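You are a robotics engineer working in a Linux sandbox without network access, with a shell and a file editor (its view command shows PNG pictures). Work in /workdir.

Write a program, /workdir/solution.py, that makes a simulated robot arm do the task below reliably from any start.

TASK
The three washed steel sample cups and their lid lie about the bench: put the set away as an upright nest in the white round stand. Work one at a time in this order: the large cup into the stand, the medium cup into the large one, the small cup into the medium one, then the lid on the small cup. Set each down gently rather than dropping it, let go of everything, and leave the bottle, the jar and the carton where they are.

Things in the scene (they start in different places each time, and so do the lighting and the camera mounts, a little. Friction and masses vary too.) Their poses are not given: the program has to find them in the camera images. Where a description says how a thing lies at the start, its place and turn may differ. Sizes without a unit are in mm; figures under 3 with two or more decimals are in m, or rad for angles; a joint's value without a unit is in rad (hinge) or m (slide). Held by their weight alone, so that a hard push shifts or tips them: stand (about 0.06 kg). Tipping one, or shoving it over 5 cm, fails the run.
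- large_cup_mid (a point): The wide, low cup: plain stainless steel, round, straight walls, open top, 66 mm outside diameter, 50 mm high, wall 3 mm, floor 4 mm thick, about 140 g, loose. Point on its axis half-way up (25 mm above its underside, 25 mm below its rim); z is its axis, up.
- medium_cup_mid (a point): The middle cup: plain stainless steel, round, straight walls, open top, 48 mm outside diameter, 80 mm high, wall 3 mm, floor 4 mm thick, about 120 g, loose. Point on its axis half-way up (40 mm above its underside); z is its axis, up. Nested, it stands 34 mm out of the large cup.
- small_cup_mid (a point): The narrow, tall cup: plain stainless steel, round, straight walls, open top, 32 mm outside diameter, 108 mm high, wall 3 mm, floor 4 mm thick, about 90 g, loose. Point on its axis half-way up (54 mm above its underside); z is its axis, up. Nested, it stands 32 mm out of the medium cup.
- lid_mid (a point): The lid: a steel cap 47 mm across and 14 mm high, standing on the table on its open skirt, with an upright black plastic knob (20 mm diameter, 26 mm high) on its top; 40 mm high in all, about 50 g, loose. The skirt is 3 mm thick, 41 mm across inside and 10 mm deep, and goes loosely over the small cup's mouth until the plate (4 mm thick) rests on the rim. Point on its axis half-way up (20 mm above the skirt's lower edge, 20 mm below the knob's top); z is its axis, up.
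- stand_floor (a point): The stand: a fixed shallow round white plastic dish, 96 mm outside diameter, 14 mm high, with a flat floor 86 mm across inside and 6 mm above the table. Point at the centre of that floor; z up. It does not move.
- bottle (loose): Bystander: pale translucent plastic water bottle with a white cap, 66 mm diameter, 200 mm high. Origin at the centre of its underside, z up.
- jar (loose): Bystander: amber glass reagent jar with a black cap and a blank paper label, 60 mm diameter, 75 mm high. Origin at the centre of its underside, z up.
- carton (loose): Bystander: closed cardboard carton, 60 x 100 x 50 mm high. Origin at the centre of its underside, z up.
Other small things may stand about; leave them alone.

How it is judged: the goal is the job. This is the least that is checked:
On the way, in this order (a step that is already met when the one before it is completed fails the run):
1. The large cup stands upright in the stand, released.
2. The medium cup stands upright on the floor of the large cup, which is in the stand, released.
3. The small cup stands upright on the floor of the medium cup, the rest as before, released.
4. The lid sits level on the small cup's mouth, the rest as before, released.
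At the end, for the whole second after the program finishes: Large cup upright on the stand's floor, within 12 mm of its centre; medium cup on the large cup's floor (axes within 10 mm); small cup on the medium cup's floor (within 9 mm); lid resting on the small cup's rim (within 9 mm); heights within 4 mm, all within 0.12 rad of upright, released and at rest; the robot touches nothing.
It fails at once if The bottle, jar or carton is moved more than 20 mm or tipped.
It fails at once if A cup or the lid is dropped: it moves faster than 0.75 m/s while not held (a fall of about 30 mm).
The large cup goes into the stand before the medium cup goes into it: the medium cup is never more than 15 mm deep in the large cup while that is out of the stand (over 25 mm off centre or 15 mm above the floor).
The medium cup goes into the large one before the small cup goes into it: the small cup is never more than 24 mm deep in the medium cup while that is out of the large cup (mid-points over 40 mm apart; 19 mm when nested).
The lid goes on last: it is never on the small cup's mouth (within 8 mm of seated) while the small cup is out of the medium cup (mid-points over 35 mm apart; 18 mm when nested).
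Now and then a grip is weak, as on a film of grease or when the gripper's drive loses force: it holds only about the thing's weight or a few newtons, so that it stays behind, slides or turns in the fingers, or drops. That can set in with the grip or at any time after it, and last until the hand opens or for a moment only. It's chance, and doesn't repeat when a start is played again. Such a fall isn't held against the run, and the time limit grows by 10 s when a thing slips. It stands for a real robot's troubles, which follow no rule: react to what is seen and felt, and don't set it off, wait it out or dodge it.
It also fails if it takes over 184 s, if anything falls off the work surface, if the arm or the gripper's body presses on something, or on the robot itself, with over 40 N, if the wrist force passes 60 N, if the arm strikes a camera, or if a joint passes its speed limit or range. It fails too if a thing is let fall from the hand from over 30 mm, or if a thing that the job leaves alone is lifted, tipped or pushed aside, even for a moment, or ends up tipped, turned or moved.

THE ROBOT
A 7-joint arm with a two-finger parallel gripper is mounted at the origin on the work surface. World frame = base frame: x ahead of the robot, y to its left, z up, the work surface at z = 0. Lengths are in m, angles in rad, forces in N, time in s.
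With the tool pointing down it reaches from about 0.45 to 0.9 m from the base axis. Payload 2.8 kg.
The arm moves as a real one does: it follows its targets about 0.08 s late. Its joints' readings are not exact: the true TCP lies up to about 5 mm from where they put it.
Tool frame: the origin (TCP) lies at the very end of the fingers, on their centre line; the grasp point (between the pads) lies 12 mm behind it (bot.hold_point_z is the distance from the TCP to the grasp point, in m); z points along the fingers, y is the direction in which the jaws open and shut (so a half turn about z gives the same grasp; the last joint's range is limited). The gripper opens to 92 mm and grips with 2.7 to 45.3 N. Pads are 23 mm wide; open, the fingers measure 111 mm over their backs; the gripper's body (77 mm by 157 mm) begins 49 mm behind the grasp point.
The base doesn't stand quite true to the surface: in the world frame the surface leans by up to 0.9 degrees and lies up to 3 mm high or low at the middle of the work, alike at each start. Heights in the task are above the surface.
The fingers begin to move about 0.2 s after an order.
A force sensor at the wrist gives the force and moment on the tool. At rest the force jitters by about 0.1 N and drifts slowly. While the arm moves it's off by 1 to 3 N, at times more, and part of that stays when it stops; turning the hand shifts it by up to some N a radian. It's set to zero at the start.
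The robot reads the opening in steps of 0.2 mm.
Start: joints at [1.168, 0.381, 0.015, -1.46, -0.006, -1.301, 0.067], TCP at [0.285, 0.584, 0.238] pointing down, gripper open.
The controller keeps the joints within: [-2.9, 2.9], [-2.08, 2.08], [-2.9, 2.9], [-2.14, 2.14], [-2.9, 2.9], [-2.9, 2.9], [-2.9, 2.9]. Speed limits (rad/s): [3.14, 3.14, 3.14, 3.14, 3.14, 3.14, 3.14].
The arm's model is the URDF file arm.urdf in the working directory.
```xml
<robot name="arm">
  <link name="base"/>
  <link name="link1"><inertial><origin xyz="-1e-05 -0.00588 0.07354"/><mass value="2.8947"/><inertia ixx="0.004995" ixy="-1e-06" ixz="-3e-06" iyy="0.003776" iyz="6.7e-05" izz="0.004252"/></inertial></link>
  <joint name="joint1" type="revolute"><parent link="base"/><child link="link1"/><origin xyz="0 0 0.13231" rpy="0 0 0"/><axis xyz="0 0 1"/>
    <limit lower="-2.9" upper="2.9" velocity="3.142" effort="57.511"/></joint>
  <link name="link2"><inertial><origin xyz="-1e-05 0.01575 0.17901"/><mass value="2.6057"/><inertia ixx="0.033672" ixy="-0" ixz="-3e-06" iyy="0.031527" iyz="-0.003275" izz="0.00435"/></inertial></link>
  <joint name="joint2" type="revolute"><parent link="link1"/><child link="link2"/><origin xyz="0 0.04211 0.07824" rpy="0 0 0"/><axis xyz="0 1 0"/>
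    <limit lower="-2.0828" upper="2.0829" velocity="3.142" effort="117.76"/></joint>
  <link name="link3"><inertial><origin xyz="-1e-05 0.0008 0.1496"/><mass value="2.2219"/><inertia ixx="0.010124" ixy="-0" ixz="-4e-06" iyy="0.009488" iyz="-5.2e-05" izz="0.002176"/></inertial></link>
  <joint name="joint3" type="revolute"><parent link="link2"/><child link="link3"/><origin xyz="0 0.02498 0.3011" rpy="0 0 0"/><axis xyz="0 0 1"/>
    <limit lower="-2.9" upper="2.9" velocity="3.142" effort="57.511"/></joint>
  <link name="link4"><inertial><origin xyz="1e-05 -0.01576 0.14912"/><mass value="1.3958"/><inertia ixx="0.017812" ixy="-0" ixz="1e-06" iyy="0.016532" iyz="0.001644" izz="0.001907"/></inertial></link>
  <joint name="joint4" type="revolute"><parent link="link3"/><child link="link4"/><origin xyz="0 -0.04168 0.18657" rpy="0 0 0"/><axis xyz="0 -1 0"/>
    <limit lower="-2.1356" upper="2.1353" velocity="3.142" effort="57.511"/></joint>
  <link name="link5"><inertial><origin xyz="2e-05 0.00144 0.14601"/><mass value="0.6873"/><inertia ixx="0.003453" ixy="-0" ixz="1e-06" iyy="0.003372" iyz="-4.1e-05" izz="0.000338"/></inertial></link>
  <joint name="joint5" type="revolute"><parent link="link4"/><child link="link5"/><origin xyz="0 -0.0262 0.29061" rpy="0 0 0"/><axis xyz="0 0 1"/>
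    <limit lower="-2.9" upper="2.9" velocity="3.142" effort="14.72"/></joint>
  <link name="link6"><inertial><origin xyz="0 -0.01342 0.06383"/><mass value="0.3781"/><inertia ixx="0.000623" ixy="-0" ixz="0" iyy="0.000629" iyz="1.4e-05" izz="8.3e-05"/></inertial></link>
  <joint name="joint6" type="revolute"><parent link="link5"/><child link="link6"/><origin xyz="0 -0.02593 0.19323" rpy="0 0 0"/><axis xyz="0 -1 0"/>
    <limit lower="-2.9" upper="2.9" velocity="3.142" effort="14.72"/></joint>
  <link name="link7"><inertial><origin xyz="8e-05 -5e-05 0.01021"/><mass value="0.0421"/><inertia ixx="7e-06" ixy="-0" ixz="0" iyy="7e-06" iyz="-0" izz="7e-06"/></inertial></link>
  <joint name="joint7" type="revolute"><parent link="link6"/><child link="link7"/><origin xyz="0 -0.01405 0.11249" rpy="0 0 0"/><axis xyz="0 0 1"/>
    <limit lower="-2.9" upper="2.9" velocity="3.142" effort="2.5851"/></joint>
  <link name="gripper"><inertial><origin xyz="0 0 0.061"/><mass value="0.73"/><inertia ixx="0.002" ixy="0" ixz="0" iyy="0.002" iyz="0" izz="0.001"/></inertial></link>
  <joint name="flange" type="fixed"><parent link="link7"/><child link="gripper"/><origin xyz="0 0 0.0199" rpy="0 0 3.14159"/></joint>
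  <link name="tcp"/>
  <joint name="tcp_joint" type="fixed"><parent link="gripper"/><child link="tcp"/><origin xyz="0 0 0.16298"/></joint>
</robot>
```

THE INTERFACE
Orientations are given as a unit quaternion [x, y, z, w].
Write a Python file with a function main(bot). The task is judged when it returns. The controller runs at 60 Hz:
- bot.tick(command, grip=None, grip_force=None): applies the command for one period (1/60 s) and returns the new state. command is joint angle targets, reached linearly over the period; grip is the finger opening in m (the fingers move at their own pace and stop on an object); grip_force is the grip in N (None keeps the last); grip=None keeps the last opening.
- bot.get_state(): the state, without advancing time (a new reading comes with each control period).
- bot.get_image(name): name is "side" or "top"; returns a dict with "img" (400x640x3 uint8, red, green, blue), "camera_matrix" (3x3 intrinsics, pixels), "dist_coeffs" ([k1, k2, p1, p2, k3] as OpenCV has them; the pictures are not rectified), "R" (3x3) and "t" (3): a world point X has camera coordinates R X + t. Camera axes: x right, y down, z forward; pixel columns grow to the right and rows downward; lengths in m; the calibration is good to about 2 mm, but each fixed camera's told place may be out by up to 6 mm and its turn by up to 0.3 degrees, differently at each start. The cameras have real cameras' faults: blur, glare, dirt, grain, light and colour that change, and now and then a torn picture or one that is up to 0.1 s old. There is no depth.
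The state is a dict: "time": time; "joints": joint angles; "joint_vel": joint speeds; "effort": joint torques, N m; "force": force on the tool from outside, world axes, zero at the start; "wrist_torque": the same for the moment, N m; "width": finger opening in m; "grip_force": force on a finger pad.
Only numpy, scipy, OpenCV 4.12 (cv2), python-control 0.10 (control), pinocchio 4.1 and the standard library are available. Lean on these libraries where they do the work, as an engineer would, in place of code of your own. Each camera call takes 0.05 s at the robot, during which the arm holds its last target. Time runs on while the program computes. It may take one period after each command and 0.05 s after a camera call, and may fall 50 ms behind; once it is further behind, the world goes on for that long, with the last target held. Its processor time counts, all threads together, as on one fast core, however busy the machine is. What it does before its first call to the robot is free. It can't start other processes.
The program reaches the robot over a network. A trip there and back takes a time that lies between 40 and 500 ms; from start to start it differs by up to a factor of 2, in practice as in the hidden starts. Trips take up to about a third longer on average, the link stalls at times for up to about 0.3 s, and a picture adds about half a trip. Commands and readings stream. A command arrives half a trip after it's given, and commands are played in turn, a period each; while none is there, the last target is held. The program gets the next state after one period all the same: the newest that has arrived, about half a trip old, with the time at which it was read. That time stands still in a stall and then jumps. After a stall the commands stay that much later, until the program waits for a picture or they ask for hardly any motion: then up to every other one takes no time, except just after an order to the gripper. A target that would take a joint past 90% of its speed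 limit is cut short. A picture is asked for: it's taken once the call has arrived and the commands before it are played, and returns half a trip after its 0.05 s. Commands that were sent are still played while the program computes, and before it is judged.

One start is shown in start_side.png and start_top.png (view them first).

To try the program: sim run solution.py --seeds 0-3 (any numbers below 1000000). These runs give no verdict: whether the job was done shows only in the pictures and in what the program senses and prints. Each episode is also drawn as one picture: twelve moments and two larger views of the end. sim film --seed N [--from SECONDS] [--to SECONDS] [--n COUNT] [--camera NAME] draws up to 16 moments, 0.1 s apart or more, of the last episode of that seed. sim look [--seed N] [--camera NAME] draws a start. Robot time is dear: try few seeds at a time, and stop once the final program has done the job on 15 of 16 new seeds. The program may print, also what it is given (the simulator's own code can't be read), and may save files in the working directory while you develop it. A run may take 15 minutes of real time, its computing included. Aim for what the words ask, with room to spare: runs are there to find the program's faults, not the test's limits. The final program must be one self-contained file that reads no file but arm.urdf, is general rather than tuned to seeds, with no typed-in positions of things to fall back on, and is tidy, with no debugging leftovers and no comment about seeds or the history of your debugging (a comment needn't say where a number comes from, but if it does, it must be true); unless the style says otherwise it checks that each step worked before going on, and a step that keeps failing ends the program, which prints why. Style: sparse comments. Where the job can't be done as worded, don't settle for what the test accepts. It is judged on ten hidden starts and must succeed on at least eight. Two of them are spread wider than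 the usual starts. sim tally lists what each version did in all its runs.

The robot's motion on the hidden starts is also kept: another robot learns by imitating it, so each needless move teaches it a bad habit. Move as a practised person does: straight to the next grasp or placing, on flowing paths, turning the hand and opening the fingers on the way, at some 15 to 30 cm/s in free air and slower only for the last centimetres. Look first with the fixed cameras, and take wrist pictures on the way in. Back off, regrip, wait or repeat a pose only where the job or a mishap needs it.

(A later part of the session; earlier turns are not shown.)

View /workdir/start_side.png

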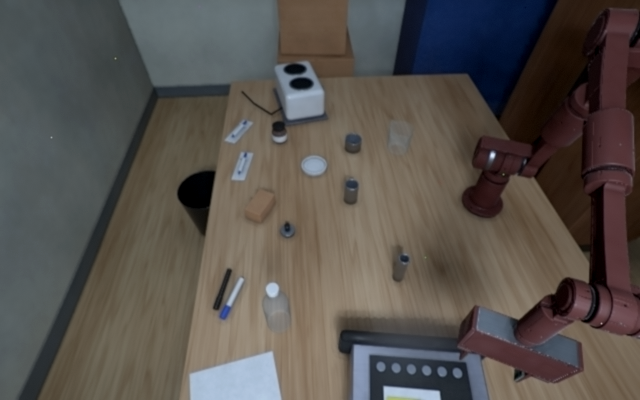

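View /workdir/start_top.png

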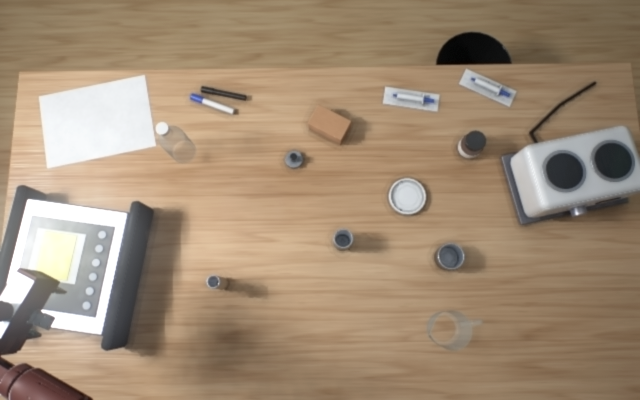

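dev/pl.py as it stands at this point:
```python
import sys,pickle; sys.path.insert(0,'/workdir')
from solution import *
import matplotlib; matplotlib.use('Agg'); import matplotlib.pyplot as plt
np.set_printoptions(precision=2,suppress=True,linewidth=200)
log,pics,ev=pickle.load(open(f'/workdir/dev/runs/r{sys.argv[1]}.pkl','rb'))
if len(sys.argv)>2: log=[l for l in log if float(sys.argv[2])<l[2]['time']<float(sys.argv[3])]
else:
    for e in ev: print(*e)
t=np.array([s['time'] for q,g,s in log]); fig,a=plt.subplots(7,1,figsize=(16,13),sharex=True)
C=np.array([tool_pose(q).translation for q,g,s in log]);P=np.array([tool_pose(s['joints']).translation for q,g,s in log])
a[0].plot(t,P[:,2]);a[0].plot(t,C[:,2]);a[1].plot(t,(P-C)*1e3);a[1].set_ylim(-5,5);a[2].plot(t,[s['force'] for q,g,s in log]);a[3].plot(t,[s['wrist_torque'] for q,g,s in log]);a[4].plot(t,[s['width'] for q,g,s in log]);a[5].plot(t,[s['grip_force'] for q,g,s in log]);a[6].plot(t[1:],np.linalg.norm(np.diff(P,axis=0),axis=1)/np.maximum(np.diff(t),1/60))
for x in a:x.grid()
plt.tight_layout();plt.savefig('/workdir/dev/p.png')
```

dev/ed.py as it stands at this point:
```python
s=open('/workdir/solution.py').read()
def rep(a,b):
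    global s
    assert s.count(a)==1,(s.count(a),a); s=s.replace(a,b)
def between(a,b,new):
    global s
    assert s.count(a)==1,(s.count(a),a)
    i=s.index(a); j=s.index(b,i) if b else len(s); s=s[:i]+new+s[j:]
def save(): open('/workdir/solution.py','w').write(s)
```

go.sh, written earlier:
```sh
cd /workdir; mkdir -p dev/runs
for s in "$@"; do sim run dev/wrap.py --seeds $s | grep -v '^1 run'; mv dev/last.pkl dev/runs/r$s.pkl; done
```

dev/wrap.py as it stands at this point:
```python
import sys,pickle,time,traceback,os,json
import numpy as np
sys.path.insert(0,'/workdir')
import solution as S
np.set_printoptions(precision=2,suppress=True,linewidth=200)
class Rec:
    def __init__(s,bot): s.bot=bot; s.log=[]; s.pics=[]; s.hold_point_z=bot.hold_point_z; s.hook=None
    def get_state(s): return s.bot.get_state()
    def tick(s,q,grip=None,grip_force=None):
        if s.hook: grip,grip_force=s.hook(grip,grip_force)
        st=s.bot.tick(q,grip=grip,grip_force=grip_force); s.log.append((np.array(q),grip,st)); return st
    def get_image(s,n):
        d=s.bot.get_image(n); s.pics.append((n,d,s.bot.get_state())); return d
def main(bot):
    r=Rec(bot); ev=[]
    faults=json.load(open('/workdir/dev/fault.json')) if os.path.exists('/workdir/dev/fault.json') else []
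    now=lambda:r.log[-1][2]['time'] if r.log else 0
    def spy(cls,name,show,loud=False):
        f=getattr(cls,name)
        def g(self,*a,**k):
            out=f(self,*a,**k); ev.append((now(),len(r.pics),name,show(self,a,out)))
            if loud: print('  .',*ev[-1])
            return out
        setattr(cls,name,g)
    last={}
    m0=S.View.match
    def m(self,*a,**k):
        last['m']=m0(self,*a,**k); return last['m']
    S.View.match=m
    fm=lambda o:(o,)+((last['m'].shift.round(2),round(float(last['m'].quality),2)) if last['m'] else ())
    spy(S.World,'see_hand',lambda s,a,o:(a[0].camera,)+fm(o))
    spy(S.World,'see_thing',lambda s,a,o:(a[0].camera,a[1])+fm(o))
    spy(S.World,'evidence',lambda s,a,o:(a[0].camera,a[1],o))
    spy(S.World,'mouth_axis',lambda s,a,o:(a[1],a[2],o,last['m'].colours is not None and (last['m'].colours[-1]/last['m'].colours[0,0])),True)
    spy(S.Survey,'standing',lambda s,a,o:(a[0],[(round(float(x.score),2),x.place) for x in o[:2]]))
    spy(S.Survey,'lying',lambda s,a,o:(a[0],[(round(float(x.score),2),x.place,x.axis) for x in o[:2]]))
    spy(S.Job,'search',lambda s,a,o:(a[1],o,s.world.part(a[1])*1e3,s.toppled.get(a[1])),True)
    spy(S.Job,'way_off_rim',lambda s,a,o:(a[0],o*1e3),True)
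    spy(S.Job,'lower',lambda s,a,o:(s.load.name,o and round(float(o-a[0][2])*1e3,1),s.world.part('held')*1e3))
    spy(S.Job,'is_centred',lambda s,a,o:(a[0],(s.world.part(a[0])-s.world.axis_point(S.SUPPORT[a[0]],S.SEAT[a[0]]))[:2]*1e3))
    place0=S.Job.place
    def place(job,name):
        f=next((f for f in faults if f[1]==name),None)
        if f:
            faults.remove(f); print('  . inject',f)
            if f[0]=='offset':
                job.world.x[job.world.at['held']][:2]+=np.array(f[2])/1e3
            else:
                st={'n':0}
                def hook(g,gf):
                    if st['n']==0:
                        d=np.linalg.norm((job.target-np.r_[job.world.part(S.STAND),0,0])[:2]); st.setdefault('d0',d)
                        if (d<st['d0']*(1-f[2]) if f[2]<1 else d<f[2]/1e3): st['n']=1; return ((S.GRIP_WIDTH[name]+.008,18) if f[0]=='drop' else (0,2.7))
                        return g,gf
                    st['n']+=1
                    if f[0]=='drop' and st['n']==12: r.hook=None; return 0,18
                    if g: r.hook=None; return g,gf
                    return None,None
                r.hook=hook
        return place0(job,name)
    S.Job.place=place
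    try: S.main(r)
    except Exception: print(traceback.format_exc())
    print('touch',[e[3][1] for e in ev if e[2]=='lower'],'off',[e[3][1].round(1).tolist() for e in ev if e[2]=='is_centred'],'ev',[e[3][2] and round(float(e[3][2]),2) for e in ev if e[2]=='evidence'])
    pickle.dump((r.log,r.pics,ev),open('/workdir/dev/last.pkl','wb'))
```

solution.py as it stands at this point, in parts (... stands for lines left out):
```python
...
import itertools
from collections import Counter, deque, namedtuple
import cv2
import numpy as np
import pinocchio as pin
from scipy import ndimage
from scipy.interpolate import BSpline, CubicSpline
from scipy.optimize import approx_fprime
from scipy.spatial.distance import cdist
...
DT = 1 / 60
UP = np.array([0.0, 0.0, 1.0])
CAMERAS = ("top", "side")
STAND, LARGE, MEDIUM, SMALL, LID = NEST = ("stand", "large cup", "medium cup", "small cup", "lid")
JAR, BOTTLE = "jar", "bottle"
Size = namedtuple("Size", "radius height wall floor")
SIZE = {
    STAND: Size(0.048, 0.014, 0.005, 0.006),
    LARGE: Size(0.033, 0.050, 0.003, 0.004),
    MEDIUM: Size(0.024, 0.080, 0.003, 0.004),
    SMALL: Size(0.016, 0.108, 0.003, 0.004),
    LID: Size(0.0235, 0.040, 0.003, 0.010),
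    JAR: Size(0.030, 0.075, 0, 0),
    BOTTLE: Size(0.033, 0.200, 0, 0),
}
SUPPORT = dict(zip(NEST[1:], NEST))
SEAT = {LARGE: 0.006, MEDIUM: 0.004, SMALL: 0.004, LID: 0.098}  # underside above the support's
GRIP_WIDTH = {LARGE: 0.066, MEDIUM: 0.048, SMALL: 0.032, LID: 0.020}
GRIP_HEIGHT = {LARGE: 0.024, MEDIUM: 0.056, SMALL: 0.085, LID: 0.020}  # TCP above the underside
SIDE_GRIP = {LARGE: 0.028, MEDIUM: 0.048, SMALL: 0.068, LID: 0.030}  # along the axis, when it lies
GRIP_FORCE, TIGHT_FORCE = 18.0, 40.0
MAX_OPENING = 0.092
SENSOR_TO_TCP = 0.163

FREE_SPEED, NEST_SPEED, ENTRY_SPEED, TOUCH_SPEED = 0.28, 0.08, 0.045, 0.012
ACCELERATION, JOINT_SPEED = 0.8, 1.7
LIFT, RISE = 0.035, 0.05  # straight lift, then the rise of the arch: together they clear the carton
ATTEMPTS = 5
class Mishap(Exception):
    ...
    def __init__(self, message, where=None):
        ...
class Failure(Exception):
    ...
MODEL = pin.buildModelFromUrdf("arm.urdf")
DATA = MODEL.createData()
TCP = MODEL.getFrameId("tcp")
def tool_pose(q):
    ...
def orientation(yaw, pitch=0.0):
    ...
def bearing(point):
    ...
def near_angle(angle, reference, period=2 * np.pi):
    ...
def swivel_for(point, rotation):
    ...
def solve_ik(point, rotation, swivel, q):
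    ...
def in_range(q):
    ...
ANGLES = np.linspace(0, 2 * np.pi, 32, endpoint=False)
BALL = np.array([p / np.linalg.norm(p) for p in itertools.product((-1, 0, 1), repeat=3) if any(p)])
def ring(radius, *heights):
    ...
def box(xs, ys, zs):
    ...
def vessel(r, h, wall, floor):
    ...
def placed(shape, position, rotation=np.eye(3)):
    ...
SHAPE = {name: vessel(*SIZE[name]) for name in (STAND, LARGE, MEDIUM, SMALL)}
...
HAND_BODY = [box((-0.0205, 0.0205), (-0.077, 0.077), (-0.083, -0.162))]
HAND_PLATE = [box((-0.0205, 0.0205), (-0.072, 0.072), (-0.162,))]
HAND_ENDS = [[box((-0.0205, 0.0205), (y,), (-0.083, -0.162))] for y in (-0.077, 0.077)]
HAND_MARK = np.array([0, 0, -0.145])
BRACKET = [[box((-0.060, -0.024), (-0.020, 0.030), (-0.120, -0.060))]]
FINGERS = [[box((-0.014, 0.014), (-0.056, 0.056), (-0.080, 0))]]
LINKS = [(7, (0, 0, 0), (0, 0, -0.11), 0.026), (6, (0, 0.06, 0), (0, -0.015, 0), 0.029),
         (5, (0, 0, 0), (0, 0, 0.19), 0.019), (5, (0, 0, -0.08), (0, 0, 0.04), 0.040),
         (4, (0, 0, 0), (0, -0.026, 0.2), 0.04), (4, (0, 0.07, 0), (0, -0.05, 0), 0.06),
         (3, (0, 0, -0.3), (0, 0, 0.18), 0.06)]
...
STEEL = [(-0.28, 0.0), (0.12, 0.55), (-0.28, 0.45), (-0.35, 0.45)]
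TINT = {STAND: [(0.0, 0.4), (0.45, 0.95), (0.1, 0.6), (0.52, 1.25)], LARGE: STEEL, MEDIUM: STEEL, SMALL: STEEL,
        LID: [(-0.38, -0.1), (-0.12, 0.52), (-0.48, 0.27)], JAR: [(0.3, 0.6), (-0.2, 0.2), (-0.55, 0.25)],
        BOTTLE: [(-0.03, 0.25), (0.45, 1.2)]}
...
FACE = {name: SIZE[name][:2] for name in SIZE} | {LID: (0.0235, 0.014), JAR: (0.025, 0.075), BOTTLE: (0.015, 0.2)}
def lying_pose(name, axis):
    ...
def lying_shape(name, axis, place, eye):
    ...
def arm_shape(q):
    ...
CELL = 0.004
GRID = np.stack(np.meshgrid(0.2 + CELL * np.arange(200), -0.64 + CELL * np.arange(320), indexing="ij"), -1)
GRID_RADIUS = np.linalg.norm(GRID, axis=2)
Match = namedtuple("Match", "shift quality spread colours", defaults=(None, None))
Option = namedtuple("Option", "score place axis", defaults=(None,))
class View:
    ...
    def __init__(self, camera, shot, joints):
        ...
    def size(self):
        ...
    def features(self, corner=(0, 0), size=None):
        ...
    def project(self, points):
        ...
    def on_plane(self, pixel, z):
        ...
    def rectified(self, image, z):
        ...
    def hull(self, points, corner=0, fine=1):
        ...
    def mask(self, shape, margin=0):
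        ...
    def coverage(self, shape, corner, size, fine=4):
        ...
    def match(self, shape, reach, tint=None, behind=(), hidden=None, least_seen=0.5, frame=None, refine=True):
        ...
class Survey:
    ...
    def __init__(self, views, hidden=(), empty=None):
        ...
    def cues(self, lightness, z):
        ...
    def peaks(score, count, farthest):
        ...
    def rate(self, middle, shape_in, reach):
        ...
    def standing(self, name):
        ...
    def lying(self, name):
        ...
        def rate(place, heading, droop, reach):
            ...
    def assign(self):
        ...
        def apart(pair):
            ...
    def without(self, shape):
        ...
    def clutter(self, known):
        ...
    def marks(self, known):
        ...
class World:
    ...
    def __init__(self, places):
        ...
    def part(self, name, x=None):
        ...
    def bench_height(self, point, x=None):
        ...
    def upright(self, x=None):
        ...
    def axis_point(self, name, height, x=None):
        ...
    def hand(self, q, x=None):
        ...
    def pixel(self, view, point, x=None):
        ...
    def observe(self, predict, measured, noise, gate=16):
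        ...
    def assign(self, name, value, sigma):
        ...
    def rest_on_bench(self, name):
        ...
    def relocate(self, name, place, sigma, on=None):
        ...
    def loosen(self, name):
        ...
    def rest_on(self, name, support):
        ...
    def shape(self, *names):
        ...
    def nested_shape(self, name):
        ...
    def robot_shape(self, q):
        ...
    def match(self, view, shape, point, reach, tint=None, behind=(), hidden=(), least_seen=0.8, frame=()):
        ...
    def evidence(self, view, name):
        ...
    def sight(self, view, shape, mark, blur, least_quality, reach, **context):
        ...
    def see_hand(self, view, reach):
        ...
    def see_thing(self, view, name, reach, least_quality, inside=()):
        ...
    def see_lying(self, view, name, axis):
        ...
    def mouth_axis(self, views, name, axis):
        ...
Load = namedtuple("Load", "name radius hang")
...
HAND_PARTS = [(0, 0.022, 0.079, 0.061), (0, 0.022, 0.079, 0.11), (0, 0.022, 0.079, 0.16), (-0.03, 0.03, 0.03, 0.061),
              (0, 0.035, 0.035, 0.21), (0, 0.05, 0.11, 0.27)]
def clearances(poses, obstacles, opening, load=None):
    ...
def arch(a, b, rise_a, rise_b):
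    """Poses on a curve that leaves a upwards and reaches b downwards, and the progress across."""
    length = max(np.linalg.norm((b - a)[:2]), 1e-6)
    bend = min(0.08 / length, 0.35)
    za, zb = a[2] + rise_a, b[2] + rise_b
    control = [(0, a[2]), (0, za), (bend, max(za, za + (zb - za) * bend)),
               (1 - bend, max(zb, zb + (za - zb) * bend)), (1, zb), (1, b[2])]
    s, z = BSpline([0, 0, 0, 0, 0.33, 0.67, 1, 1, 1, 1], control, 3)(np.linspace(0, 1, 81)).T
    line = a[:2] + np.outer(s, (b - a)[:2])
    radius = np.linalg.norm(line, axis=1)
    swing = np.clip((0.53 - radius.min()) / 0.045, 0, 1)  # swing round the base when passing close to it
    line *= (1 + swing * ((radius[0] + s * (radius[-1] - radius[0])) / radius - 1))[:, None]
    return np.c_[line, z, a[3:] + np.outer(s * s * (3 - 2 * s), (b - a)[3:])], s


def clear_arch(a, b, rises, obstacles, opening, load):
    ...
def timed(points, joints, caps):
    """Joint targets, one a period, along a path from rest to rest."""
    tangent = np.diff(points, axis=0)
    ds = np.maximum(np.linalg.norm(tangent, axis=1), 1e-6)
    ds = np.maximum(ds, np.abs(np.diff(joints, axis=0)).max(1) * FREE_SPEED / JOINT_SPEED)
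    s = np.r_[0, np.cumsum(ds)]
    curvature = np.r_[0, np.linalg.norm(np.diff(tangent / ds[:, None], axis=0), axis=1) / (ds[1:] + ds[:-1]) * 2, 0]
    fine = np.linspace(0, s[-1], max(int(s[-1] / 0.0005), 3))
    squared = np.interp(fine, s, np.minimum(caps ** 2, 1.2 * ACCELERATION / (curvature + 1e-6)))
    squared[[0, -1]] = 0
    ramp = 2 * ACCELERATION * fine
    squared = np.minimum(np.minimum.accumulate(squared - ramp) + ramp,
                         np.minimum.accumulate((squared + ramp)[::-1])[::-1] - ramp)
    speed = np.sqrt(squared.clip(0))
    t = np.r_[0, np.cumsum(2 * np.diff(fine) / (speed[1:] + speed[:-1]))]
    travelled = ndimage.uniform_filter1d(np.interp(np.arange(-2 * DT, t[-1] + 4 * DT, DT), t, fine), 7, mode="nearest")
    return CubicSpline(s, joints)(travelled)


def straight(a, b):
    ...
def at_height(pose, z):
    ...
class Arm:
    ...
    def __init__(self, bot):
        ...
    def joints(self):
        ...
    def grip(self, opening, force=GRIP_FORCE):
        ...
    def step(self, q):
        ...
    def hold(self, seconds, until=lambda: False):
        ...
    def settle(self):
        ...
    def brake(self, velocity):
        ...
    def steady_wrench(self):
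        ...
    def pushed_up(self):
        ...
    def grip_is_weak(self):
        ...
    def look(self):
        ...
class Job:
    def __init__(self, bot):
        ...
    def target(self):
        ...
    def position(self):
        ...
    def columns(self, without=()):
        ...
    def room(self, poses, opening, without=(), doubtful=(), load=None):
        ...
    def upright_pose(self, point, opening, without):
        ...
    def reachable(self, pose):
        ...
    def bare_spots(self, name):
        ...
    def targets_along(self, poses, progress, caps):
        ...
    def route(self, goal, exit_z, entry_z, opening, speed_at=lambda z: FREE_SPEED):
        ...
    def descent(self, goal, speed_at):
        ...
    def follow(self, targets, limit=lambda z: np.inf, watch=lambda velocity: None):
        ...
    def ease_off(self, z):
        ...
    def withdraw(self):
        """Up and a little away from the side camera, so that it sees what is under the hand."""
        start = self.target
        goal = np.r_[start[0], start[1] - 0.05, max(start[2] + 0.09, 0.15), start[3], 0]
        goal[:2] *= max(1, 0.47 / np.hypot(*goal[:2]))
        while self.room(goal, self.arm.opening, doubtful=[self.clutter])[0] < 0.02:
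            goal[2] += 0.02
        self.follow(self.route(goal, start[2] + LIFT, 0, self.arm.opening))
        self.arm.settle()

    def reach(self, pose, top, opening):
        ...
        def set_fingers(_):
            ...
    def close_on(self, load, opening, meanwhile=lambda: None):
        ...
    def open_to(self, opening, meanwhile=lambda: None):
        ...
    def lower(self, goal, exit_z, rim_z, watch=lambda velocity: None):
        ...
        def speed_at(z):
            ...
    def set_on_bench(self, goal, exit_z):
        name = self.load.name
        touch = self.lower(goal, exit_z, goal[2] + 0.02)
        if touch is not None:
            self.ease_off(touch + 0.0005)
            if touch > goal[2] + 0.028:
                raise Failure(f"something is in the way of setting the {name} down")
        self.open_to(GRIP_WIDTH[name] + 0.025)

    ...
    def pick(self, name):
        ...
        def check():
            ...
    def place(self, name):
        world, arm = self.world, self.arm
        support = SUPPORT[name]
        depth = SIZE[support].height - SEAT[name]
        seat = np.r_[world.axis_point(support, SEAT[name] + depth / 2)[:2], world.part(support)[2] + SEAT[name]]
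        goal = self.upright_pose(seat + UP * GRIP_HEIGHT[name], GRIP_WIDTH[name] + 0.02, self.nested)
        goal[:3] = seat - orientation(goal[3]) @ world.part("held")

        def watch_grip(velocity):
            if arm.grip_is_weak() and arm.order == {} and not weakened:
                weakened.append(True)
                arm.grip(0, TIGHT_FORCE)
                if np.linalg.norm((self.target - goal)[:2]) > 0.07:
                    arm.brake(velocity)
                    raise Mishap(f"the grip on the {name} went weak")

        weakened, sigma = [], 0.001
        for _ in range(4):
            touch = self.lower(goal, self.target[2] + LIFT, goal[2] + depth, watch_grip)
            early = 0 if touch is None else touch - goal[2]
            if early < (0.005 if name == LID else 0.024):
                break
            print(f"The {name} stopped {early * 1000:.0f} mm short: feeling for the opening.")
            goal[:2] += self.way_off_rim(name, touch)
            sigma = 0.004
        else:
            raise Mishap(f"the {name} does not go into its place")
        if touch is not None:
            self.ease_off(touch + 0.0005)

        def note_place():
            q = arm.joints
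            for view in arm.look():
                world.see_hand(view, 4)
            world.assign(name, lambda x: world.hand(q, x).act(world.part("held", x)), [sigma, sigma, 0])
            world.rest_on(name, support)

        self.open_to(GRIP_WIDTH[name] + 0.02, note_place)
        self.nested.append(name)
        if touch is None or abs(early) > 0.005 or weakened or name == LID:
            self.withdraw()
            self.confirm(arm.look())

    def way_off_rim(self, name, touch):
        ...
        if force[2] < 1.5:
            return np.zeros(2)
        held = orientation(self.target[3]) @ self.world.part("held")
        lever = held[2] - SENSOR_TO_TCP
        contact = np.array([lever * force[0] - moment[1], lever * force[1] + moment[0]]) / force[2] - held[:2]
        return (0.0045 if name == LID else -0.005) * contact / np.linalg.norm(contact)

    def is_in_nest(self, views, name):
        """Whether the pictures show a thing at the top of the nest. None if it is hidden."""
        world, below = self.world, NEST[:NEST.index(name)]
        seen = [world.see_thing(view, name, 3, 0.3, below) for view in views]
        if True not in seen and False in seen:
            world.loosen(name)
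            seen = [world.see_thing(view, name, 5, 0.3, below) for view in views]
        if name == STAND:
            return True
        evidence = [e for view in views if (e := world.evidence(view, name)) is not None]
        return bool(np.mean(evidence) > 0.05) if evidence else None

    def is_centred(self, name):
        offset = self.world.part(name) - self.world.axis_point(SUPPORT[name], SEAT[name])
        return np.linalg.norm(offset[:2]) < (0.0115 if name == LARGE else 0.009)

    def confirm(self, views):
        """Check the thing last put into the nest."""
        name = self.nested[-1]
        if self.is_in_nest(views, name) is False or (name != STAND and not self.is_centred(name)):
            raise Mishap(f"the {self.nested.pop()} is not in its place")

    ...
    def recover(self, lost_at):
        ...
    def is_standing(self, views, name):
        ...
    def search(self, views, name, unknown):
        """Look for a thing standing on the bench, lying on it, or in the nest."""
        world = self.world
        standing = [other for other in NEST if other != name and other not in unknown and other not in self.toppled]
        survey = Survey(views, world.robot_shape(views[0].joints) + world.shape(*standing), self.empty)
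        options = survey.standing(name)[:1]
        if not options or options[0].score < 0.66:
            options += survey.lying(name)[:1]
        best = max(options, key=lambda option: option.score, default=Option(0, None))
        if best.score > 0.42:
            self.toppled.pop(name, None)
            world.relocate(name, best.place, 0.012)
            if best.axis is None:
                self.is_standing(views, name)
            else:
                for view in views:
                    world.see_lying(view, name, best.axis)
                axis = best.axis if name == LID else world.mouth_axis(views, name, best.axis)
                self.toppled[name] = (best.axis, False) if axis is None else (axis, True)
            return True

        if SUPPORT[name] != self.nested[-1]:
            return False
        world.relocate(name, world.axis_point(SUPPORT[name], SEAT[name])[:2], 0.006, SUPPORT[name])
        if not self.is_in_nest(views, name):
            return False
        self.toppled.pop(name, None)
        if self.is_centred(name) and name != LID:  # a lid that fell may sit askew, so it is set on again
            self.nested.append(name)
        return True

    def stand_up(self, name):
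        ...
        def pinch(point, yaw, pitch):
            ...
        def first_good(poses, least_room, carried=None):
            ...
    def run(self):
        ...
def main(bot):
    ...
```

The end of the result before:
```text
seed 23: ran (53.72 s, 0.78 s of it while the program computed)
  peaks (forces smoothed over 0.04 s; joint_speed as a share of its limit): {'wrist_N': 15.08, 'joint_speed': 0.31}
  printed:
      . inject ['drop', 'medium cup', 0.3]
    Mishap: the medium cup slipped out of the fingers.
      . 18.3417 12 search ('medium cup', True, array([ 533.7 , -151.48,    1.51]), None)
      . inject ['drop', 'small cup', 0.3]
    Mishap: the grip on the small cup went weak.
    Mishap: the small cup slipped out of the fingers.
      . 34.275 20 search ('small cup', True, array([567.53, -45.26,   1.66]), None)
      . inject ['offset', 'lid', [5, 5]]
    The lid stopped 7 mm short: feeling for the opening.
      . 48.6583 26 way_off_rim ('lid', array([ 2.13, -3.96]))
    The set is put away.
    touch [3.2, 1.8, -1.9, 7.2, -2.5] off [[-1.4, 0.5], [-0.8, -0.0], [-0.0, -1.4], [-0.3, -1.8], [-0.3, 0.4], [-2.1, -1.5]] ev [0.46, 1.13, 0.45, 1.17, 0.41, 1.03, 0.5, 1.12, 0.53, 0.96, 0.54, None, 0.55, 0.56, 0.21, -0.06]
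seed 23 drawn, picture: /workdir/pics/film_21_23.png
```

```bash
cd /workdir; cat > dev/nv.py <<'E'
import sys,pickle; sys.path.insert(0,'/workdir')
from solution import *
rows=[]
for a in sys.argv[1:]:
    log,pics,ev=pickle.load(open(f'/workdir/dev/runs/r{a}.pkl','rb'))
    vs=[View(n,d,s['joints']) for n,d,s in pics]; p=np.r_[Survey(vs[:2]).standing(STAND)[0].place,.07]
    idx=sorted({e[1] for e in ev if e[2]=='evidence'})[-4:]
    T=[]
    for i in idx:
        for v in vs[i-2:i]:
            im=cv2.getRectSubPix(v.img,(60,60),tuple(v.project(p)[0].round()))[...,::-1]; T.append(cv2.resize(np.clip(im*(140/im.mean()),0,255).astype(np.uint8),None,fx=4,fy=4,interpolation=cv2.INTER_CUBIC))
    rows.append(np.hstack(T+[T[0]*0]*(8-len(T))))
cv2.imwrite('/workdir/dev/g.png',np.vstack(rows))
E
python dev/nv.py 23; python dev/pl.py 23 | tail -22 | cut -c1-150;python dev/pl.py 23 43 54
```

View /workdir/dev/g.png

View /workdir/dev/p.png

```text
37.4333 22 evidence ('side', 'medium cup', None)
37.4333 22 is_centred ('medium cup', array([-0.27, -1.79]))
41.925 22 lower ('small cup', -1.9, array([ 0.16,  0.  , 84.66]))
42.1083 24 see_hand ('top', True, array([0.05, 0.25]), 0.87)
42.1083 24 see_hand ('side', True, array([-0.26, -0.18]), 0.64)
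44.8083 26 see_hand ('top', True, array([-0.01,  0.27]), 0.84)
44.8083 26 see_hand ('side', True, array([-0.11,  0.1 ]), 0.76)
44.8083 26 see_thing ('top', 'small cup', True, array([-0.14,  0.34]), 0.63)
44.8083 26 see_thing ('side', 'small cup', True, array([0.09, 0.01]), 0.57)
44.8083 26 evidence ('top', 'small cup', np.float32(0.5512274))
44.8083 26 evidence ('side', 'small cup', np.float32(0.5559883))
44.8083 26 is_centred ('small cup', array([-0.27,  0.35]))
47.3167 26 lower ('lid', 7.2, array([ 5.  ,  5.  , 20.03]))
48.6583 26 way_off_rim ('lid', array([ 2.13, -3.96]))
49.85 26 lower ('lid', -2.5, array([ 5.  ,  5.  , 20.03]))
50.0667 28 see_hand ('top', True, array([0.15, 0.1 ]), 0.86)
50.0667 28 see_hand ('side', True, array([-0.27,  0.27]), 0.57)
51.925 30 see_thing ('top', 'lid', None)
51.925 30 see_thing ('side', 'lid', True, array([1.71, 0.89]), 0.56)
51.925 30 evidence ('top', 'lid', np.float32(0.2056503))
51.925 30 evidence ('side', 'lid', np.float32(-0.05574746))
51.925 30 is_centred ('lid', array([-2.08, -1.51]))
```

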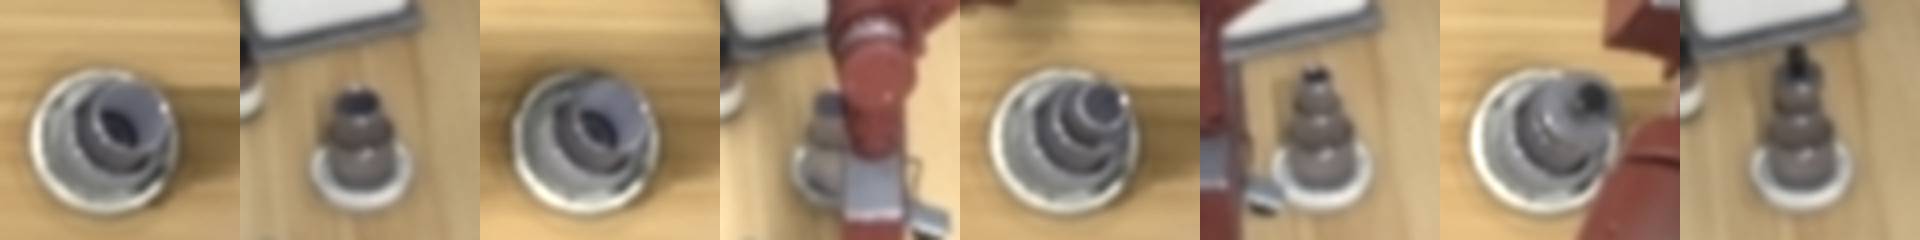

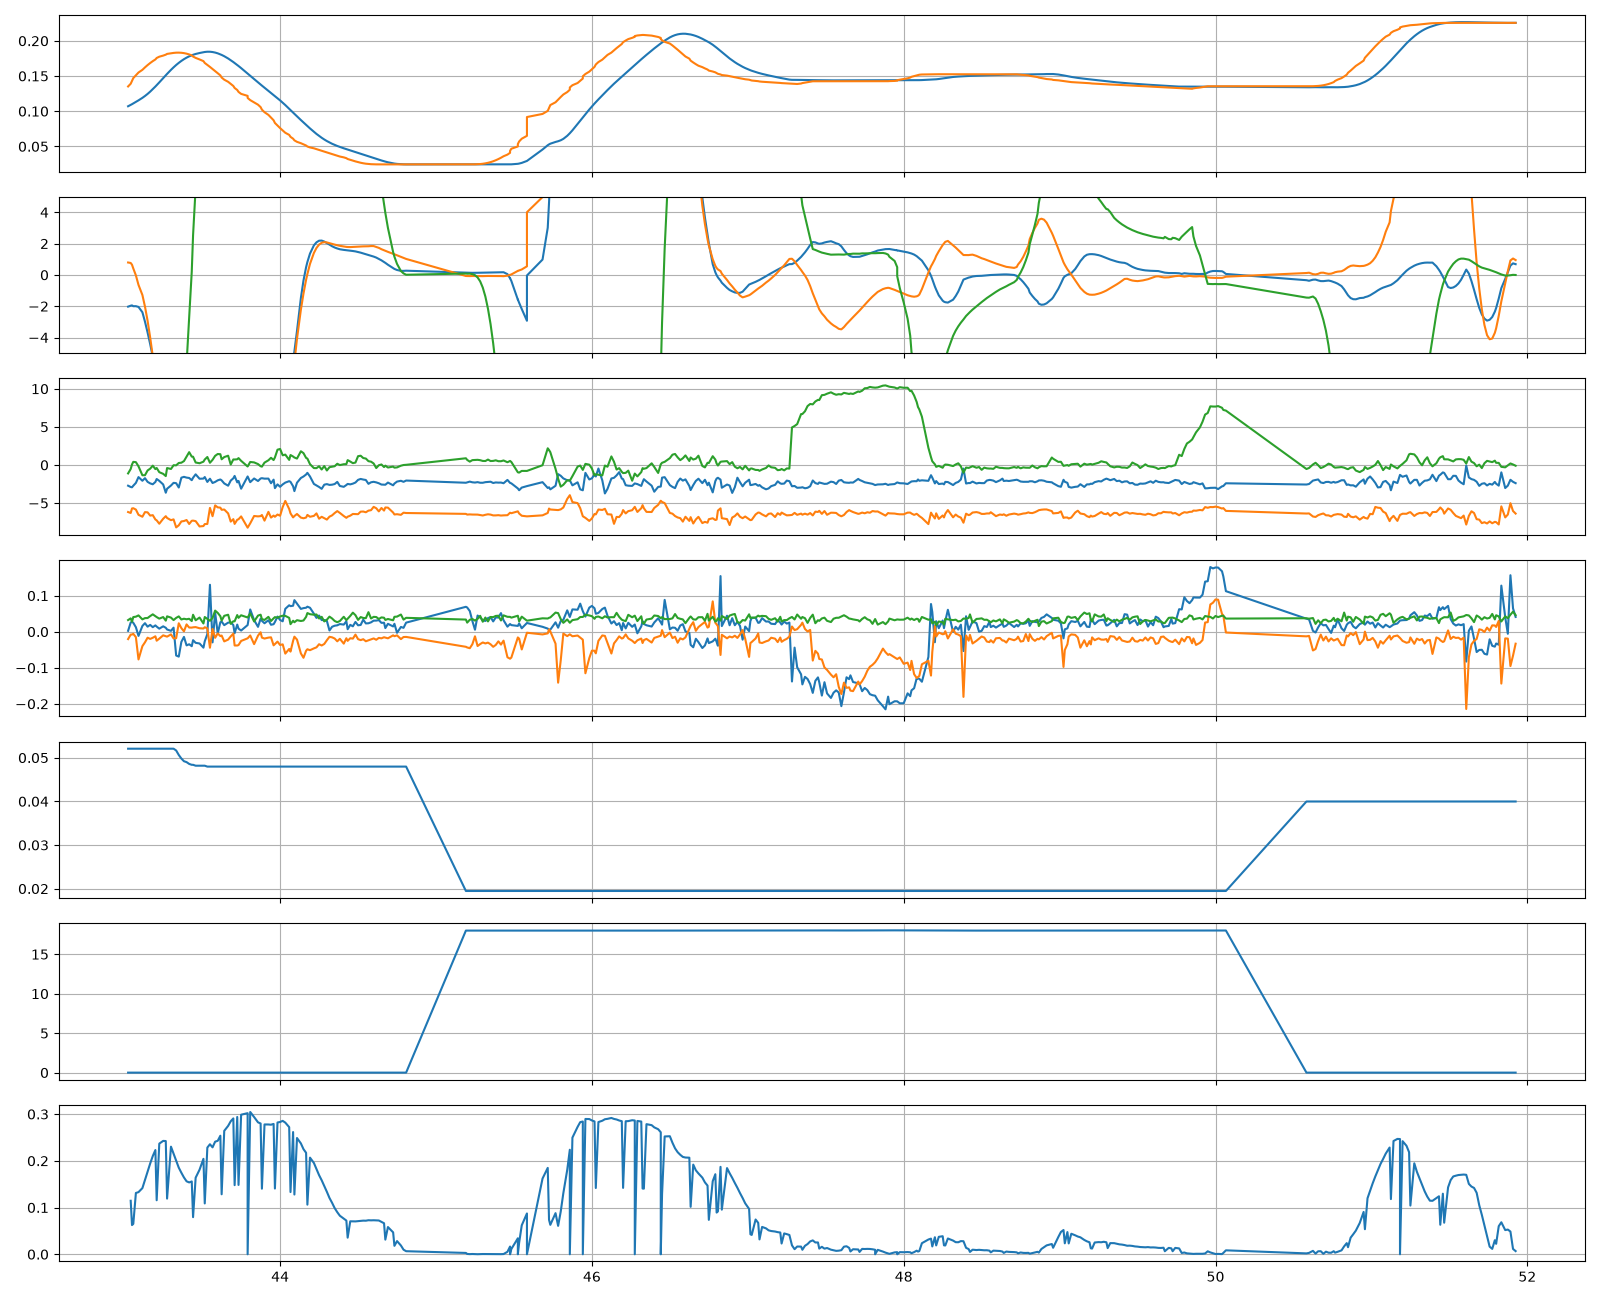

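```bash
cd /workdir; python - <<'E'
import sys; sys.path.insert(0,'dev')
from ed import *
rep('''    def is_in_nest(self, views, name):''','''    def is_in_nest(self, views, name, least_evidence=-0.1):''')
rep("np.mean(evidence) > 0.05","np.mean(evidence) > least_evidence")
rep('''    def confirm(self, views):''','''    def confirm(self, views, least_evidence=-0.1):''')
rep("if self.is_in_nest(views, name) is False or","if self.is_in_nest(views, name, least_evidence) is False or")
rep("if not self.is_in_nest(views, name):","if not self.is_in_nest(views, name, 0.0):")
rep('''        if touch is not None:
            self.ease_off(touch + 0.0005)

        def note_place''','''        felt_right = touch is not None and abs(early) < 0.005 and not weakened
        if felt_right and sigma == 0.001:
            world.observe(lambda x: world.hand(arm.joints, x).act(world.part("held", x))[2] - world.part(support, x)[2],
                          SEAT[name], 0.001 ** 2)
        if touch is not None:
            self.ease_off(self.position[2] + 0.0005)

        def note_place''')
rep('''        if touch is None or abs(early) > 0.005 or weakened or name == LID:
            self.withdraw()
            self.confirm(arm.look())''','''        if name == LID or not felt_right:
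            self.withdraw()
            self.confirm(arm.look(), -0.1 if felt_right else 0.15)''')
between("    bend = min(0.08","    s, z = BSpline",'''    bend = min(0.08 / length, 0.35 if rise_a and rise_b else 0.55)
    sa, sb = bend if rise_a else (1 - bend) / 2, 1 - bend if rise_b or not rise_a else (1 + bend) / 2
    za, zb = a[2] + rise_a, b[2] + rise_b
    control = [(0, a[2]), (0, za), (sa, max(za, za + (zb - za) * sa)), (sb, max(zb, za + (zb - za) * sb)), (1, zb), (1, b[2])]
''')
rep("1.2 * ACCELERATION /","1.5 * ACCELERATION /")
rep("start[1] - 0.05, max","start[1] - 0.06, max")
rep("SMALL: 0.085, LID: 0.020}","SMALL: 0.085, LID: 0.021}")
save()
s=open('dev/wrap.py').read()
s=s.replace("(S.GRIP_WIDTH[name]+.008,18)","(.092,18)").replace("st['n']==12","st['n']==16")
open('dev/wrap.py','w').write(s)
E
echo '[["drop","medium cup",0.35],["drop","small cup",0.35],["drop","lid",0.4]]' > dev/fault.json; bash dev/go.sh 4 17
```

```text
seed 4: ran (96.01 s, 1.68 s of it while the program computed)
  peaks (forces smoothed over 0.04 s; joint_speed as a share of its limit): {'wrist_N': 15.76, 'joint_speed': 0.64}
  printed:
      . inject ['drop', 'medium cup', 0.35]
    Mishap: the grip on the medium cup went weak.
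    Mishap: the medium cup slipped out of the fingers.
      . 17.825 12 mouth_axis ('medium cup', array([ 0.63,  0.78, -0.  ]), array([ 0.63,  0.78, -0.  ]), array([-0.48,  0.31,  0.18]))
      . 17.825 12 search ('medium cup', True, array([696.44,  66.58,   1.31]), (array([ 0.63,  0.78, -0.  ]), True))
    The medium cup lies on its side.
      . 30.225 16 search ('medium cup', True, array([ 486.48, -240.92,   -1.16]), None)
      . inject ['drop', 'small cup', 0.35]
    Mishap: the small cup slipped out of the fingers.
      . 47.0417 24 mouth_axis ('small cup', array([ 0.05,  1.  , -0.  ]), array([-0.05, -1.  ,  0.  ]), array([-0.51, -0.08,  0.02]))
      . 47.0417 24 search ('small cup', True, array([596.6 , 301.3 ,   1.32]), (array([-0.05, -1.  ,  0.  ]), True))
    The small cup lies on its side.
      . 58.875 26 mouth_axis ('small cup', array([ 0.,  1., -0.]), array([-0., -1.,  0.]), array([-0.58,  0.02,  0.04]))
      . 58.875 26 search ('small cup', True, array([664.91, -80.65,   0.57]), (array([-0., -1.,  0.]), True))
    The small cup lies on its side.
      . inject ['drop', 'lid', 0.4]
    Mishap: the grip on the lid went weak.
    Mishap: the lid slipped out of the fingers.
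      . 86.5167 36 search ('lid', True, array([551.7 , -17.42,   0.51]), None)
    The set is put away.
    touch [0.4, 1.7, 0.0, 1.6, 0.2, 0.4, -0.1] off [[0.9, -1.5], [1.0, -1.7], [1.8, 0.1], [2.0, 0.4], [0.7, 0.5], [0.9, 0.6], [0.0, -1.4]] ev [0.54, 0.94, 0.51, 0.92, 0.54, 0.92, 0.51, 0.87, 0.54, 0.41, 0.69, 0.47, 0.71, 0.51, 0.71, 0.52, 0.61, 0.7, 0.57, 0.61, 0.55, 0.73, None, 0.56]
seed 4 drawn, picture: /workdir/pics/film_22_4.png
seed 17: ran (59.43 s, 0.9 s of it while the program computed)
  peaks (forces smoothed over 0.04 s; joint_speed as a share of its limit): {'wrist_N': 11.1, 'joint_speed': 0.47}
  printed:
      . inject ['drop', 'medium cup', 0.35]
    Mishap: the medium cup slipped out of the fingers.
      . 17.8167 12 search ('medium cup', True, array([624.46, -16.07,   2.16]), None)
      . inject ['drop', 'small cup', 0.35]
    Mishap: the grip on the small cup went weak.
    Mishap: the small cup slipped out of the fingers.
      . 34.275 20 search ('small cup', True, array([557.61,  44.64,   2.36]), None)
      . inject ['drop', 'lid', 0.4]
    Mishap: the lid slipped out of the fingers.
      . 49.9667 28 search ('lid', True, array([410.57,  -5.14,   1.57]), None)
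    The set is put away.
    touch [1.8, -0.4, -0.5, 1.0] off [[0.7, -0.7], [1.1, -1.5], [0.9, -0.5], [1.1, -0.8], [-0.5, -0.1], [-0.8, -0.1], [-0.2, -0.1]] ev [0.59, None, 0.49, 0.43, 0.56, None, 0.58, 0.54, 0.48, 0.45, 0.62, 0.59, 0.49, 0.52, 0.35, 0.35, 0.38, 0.37, None, 0.37]
seed 17 drawn, picture: /workdir/pics/film_23_17.png
```

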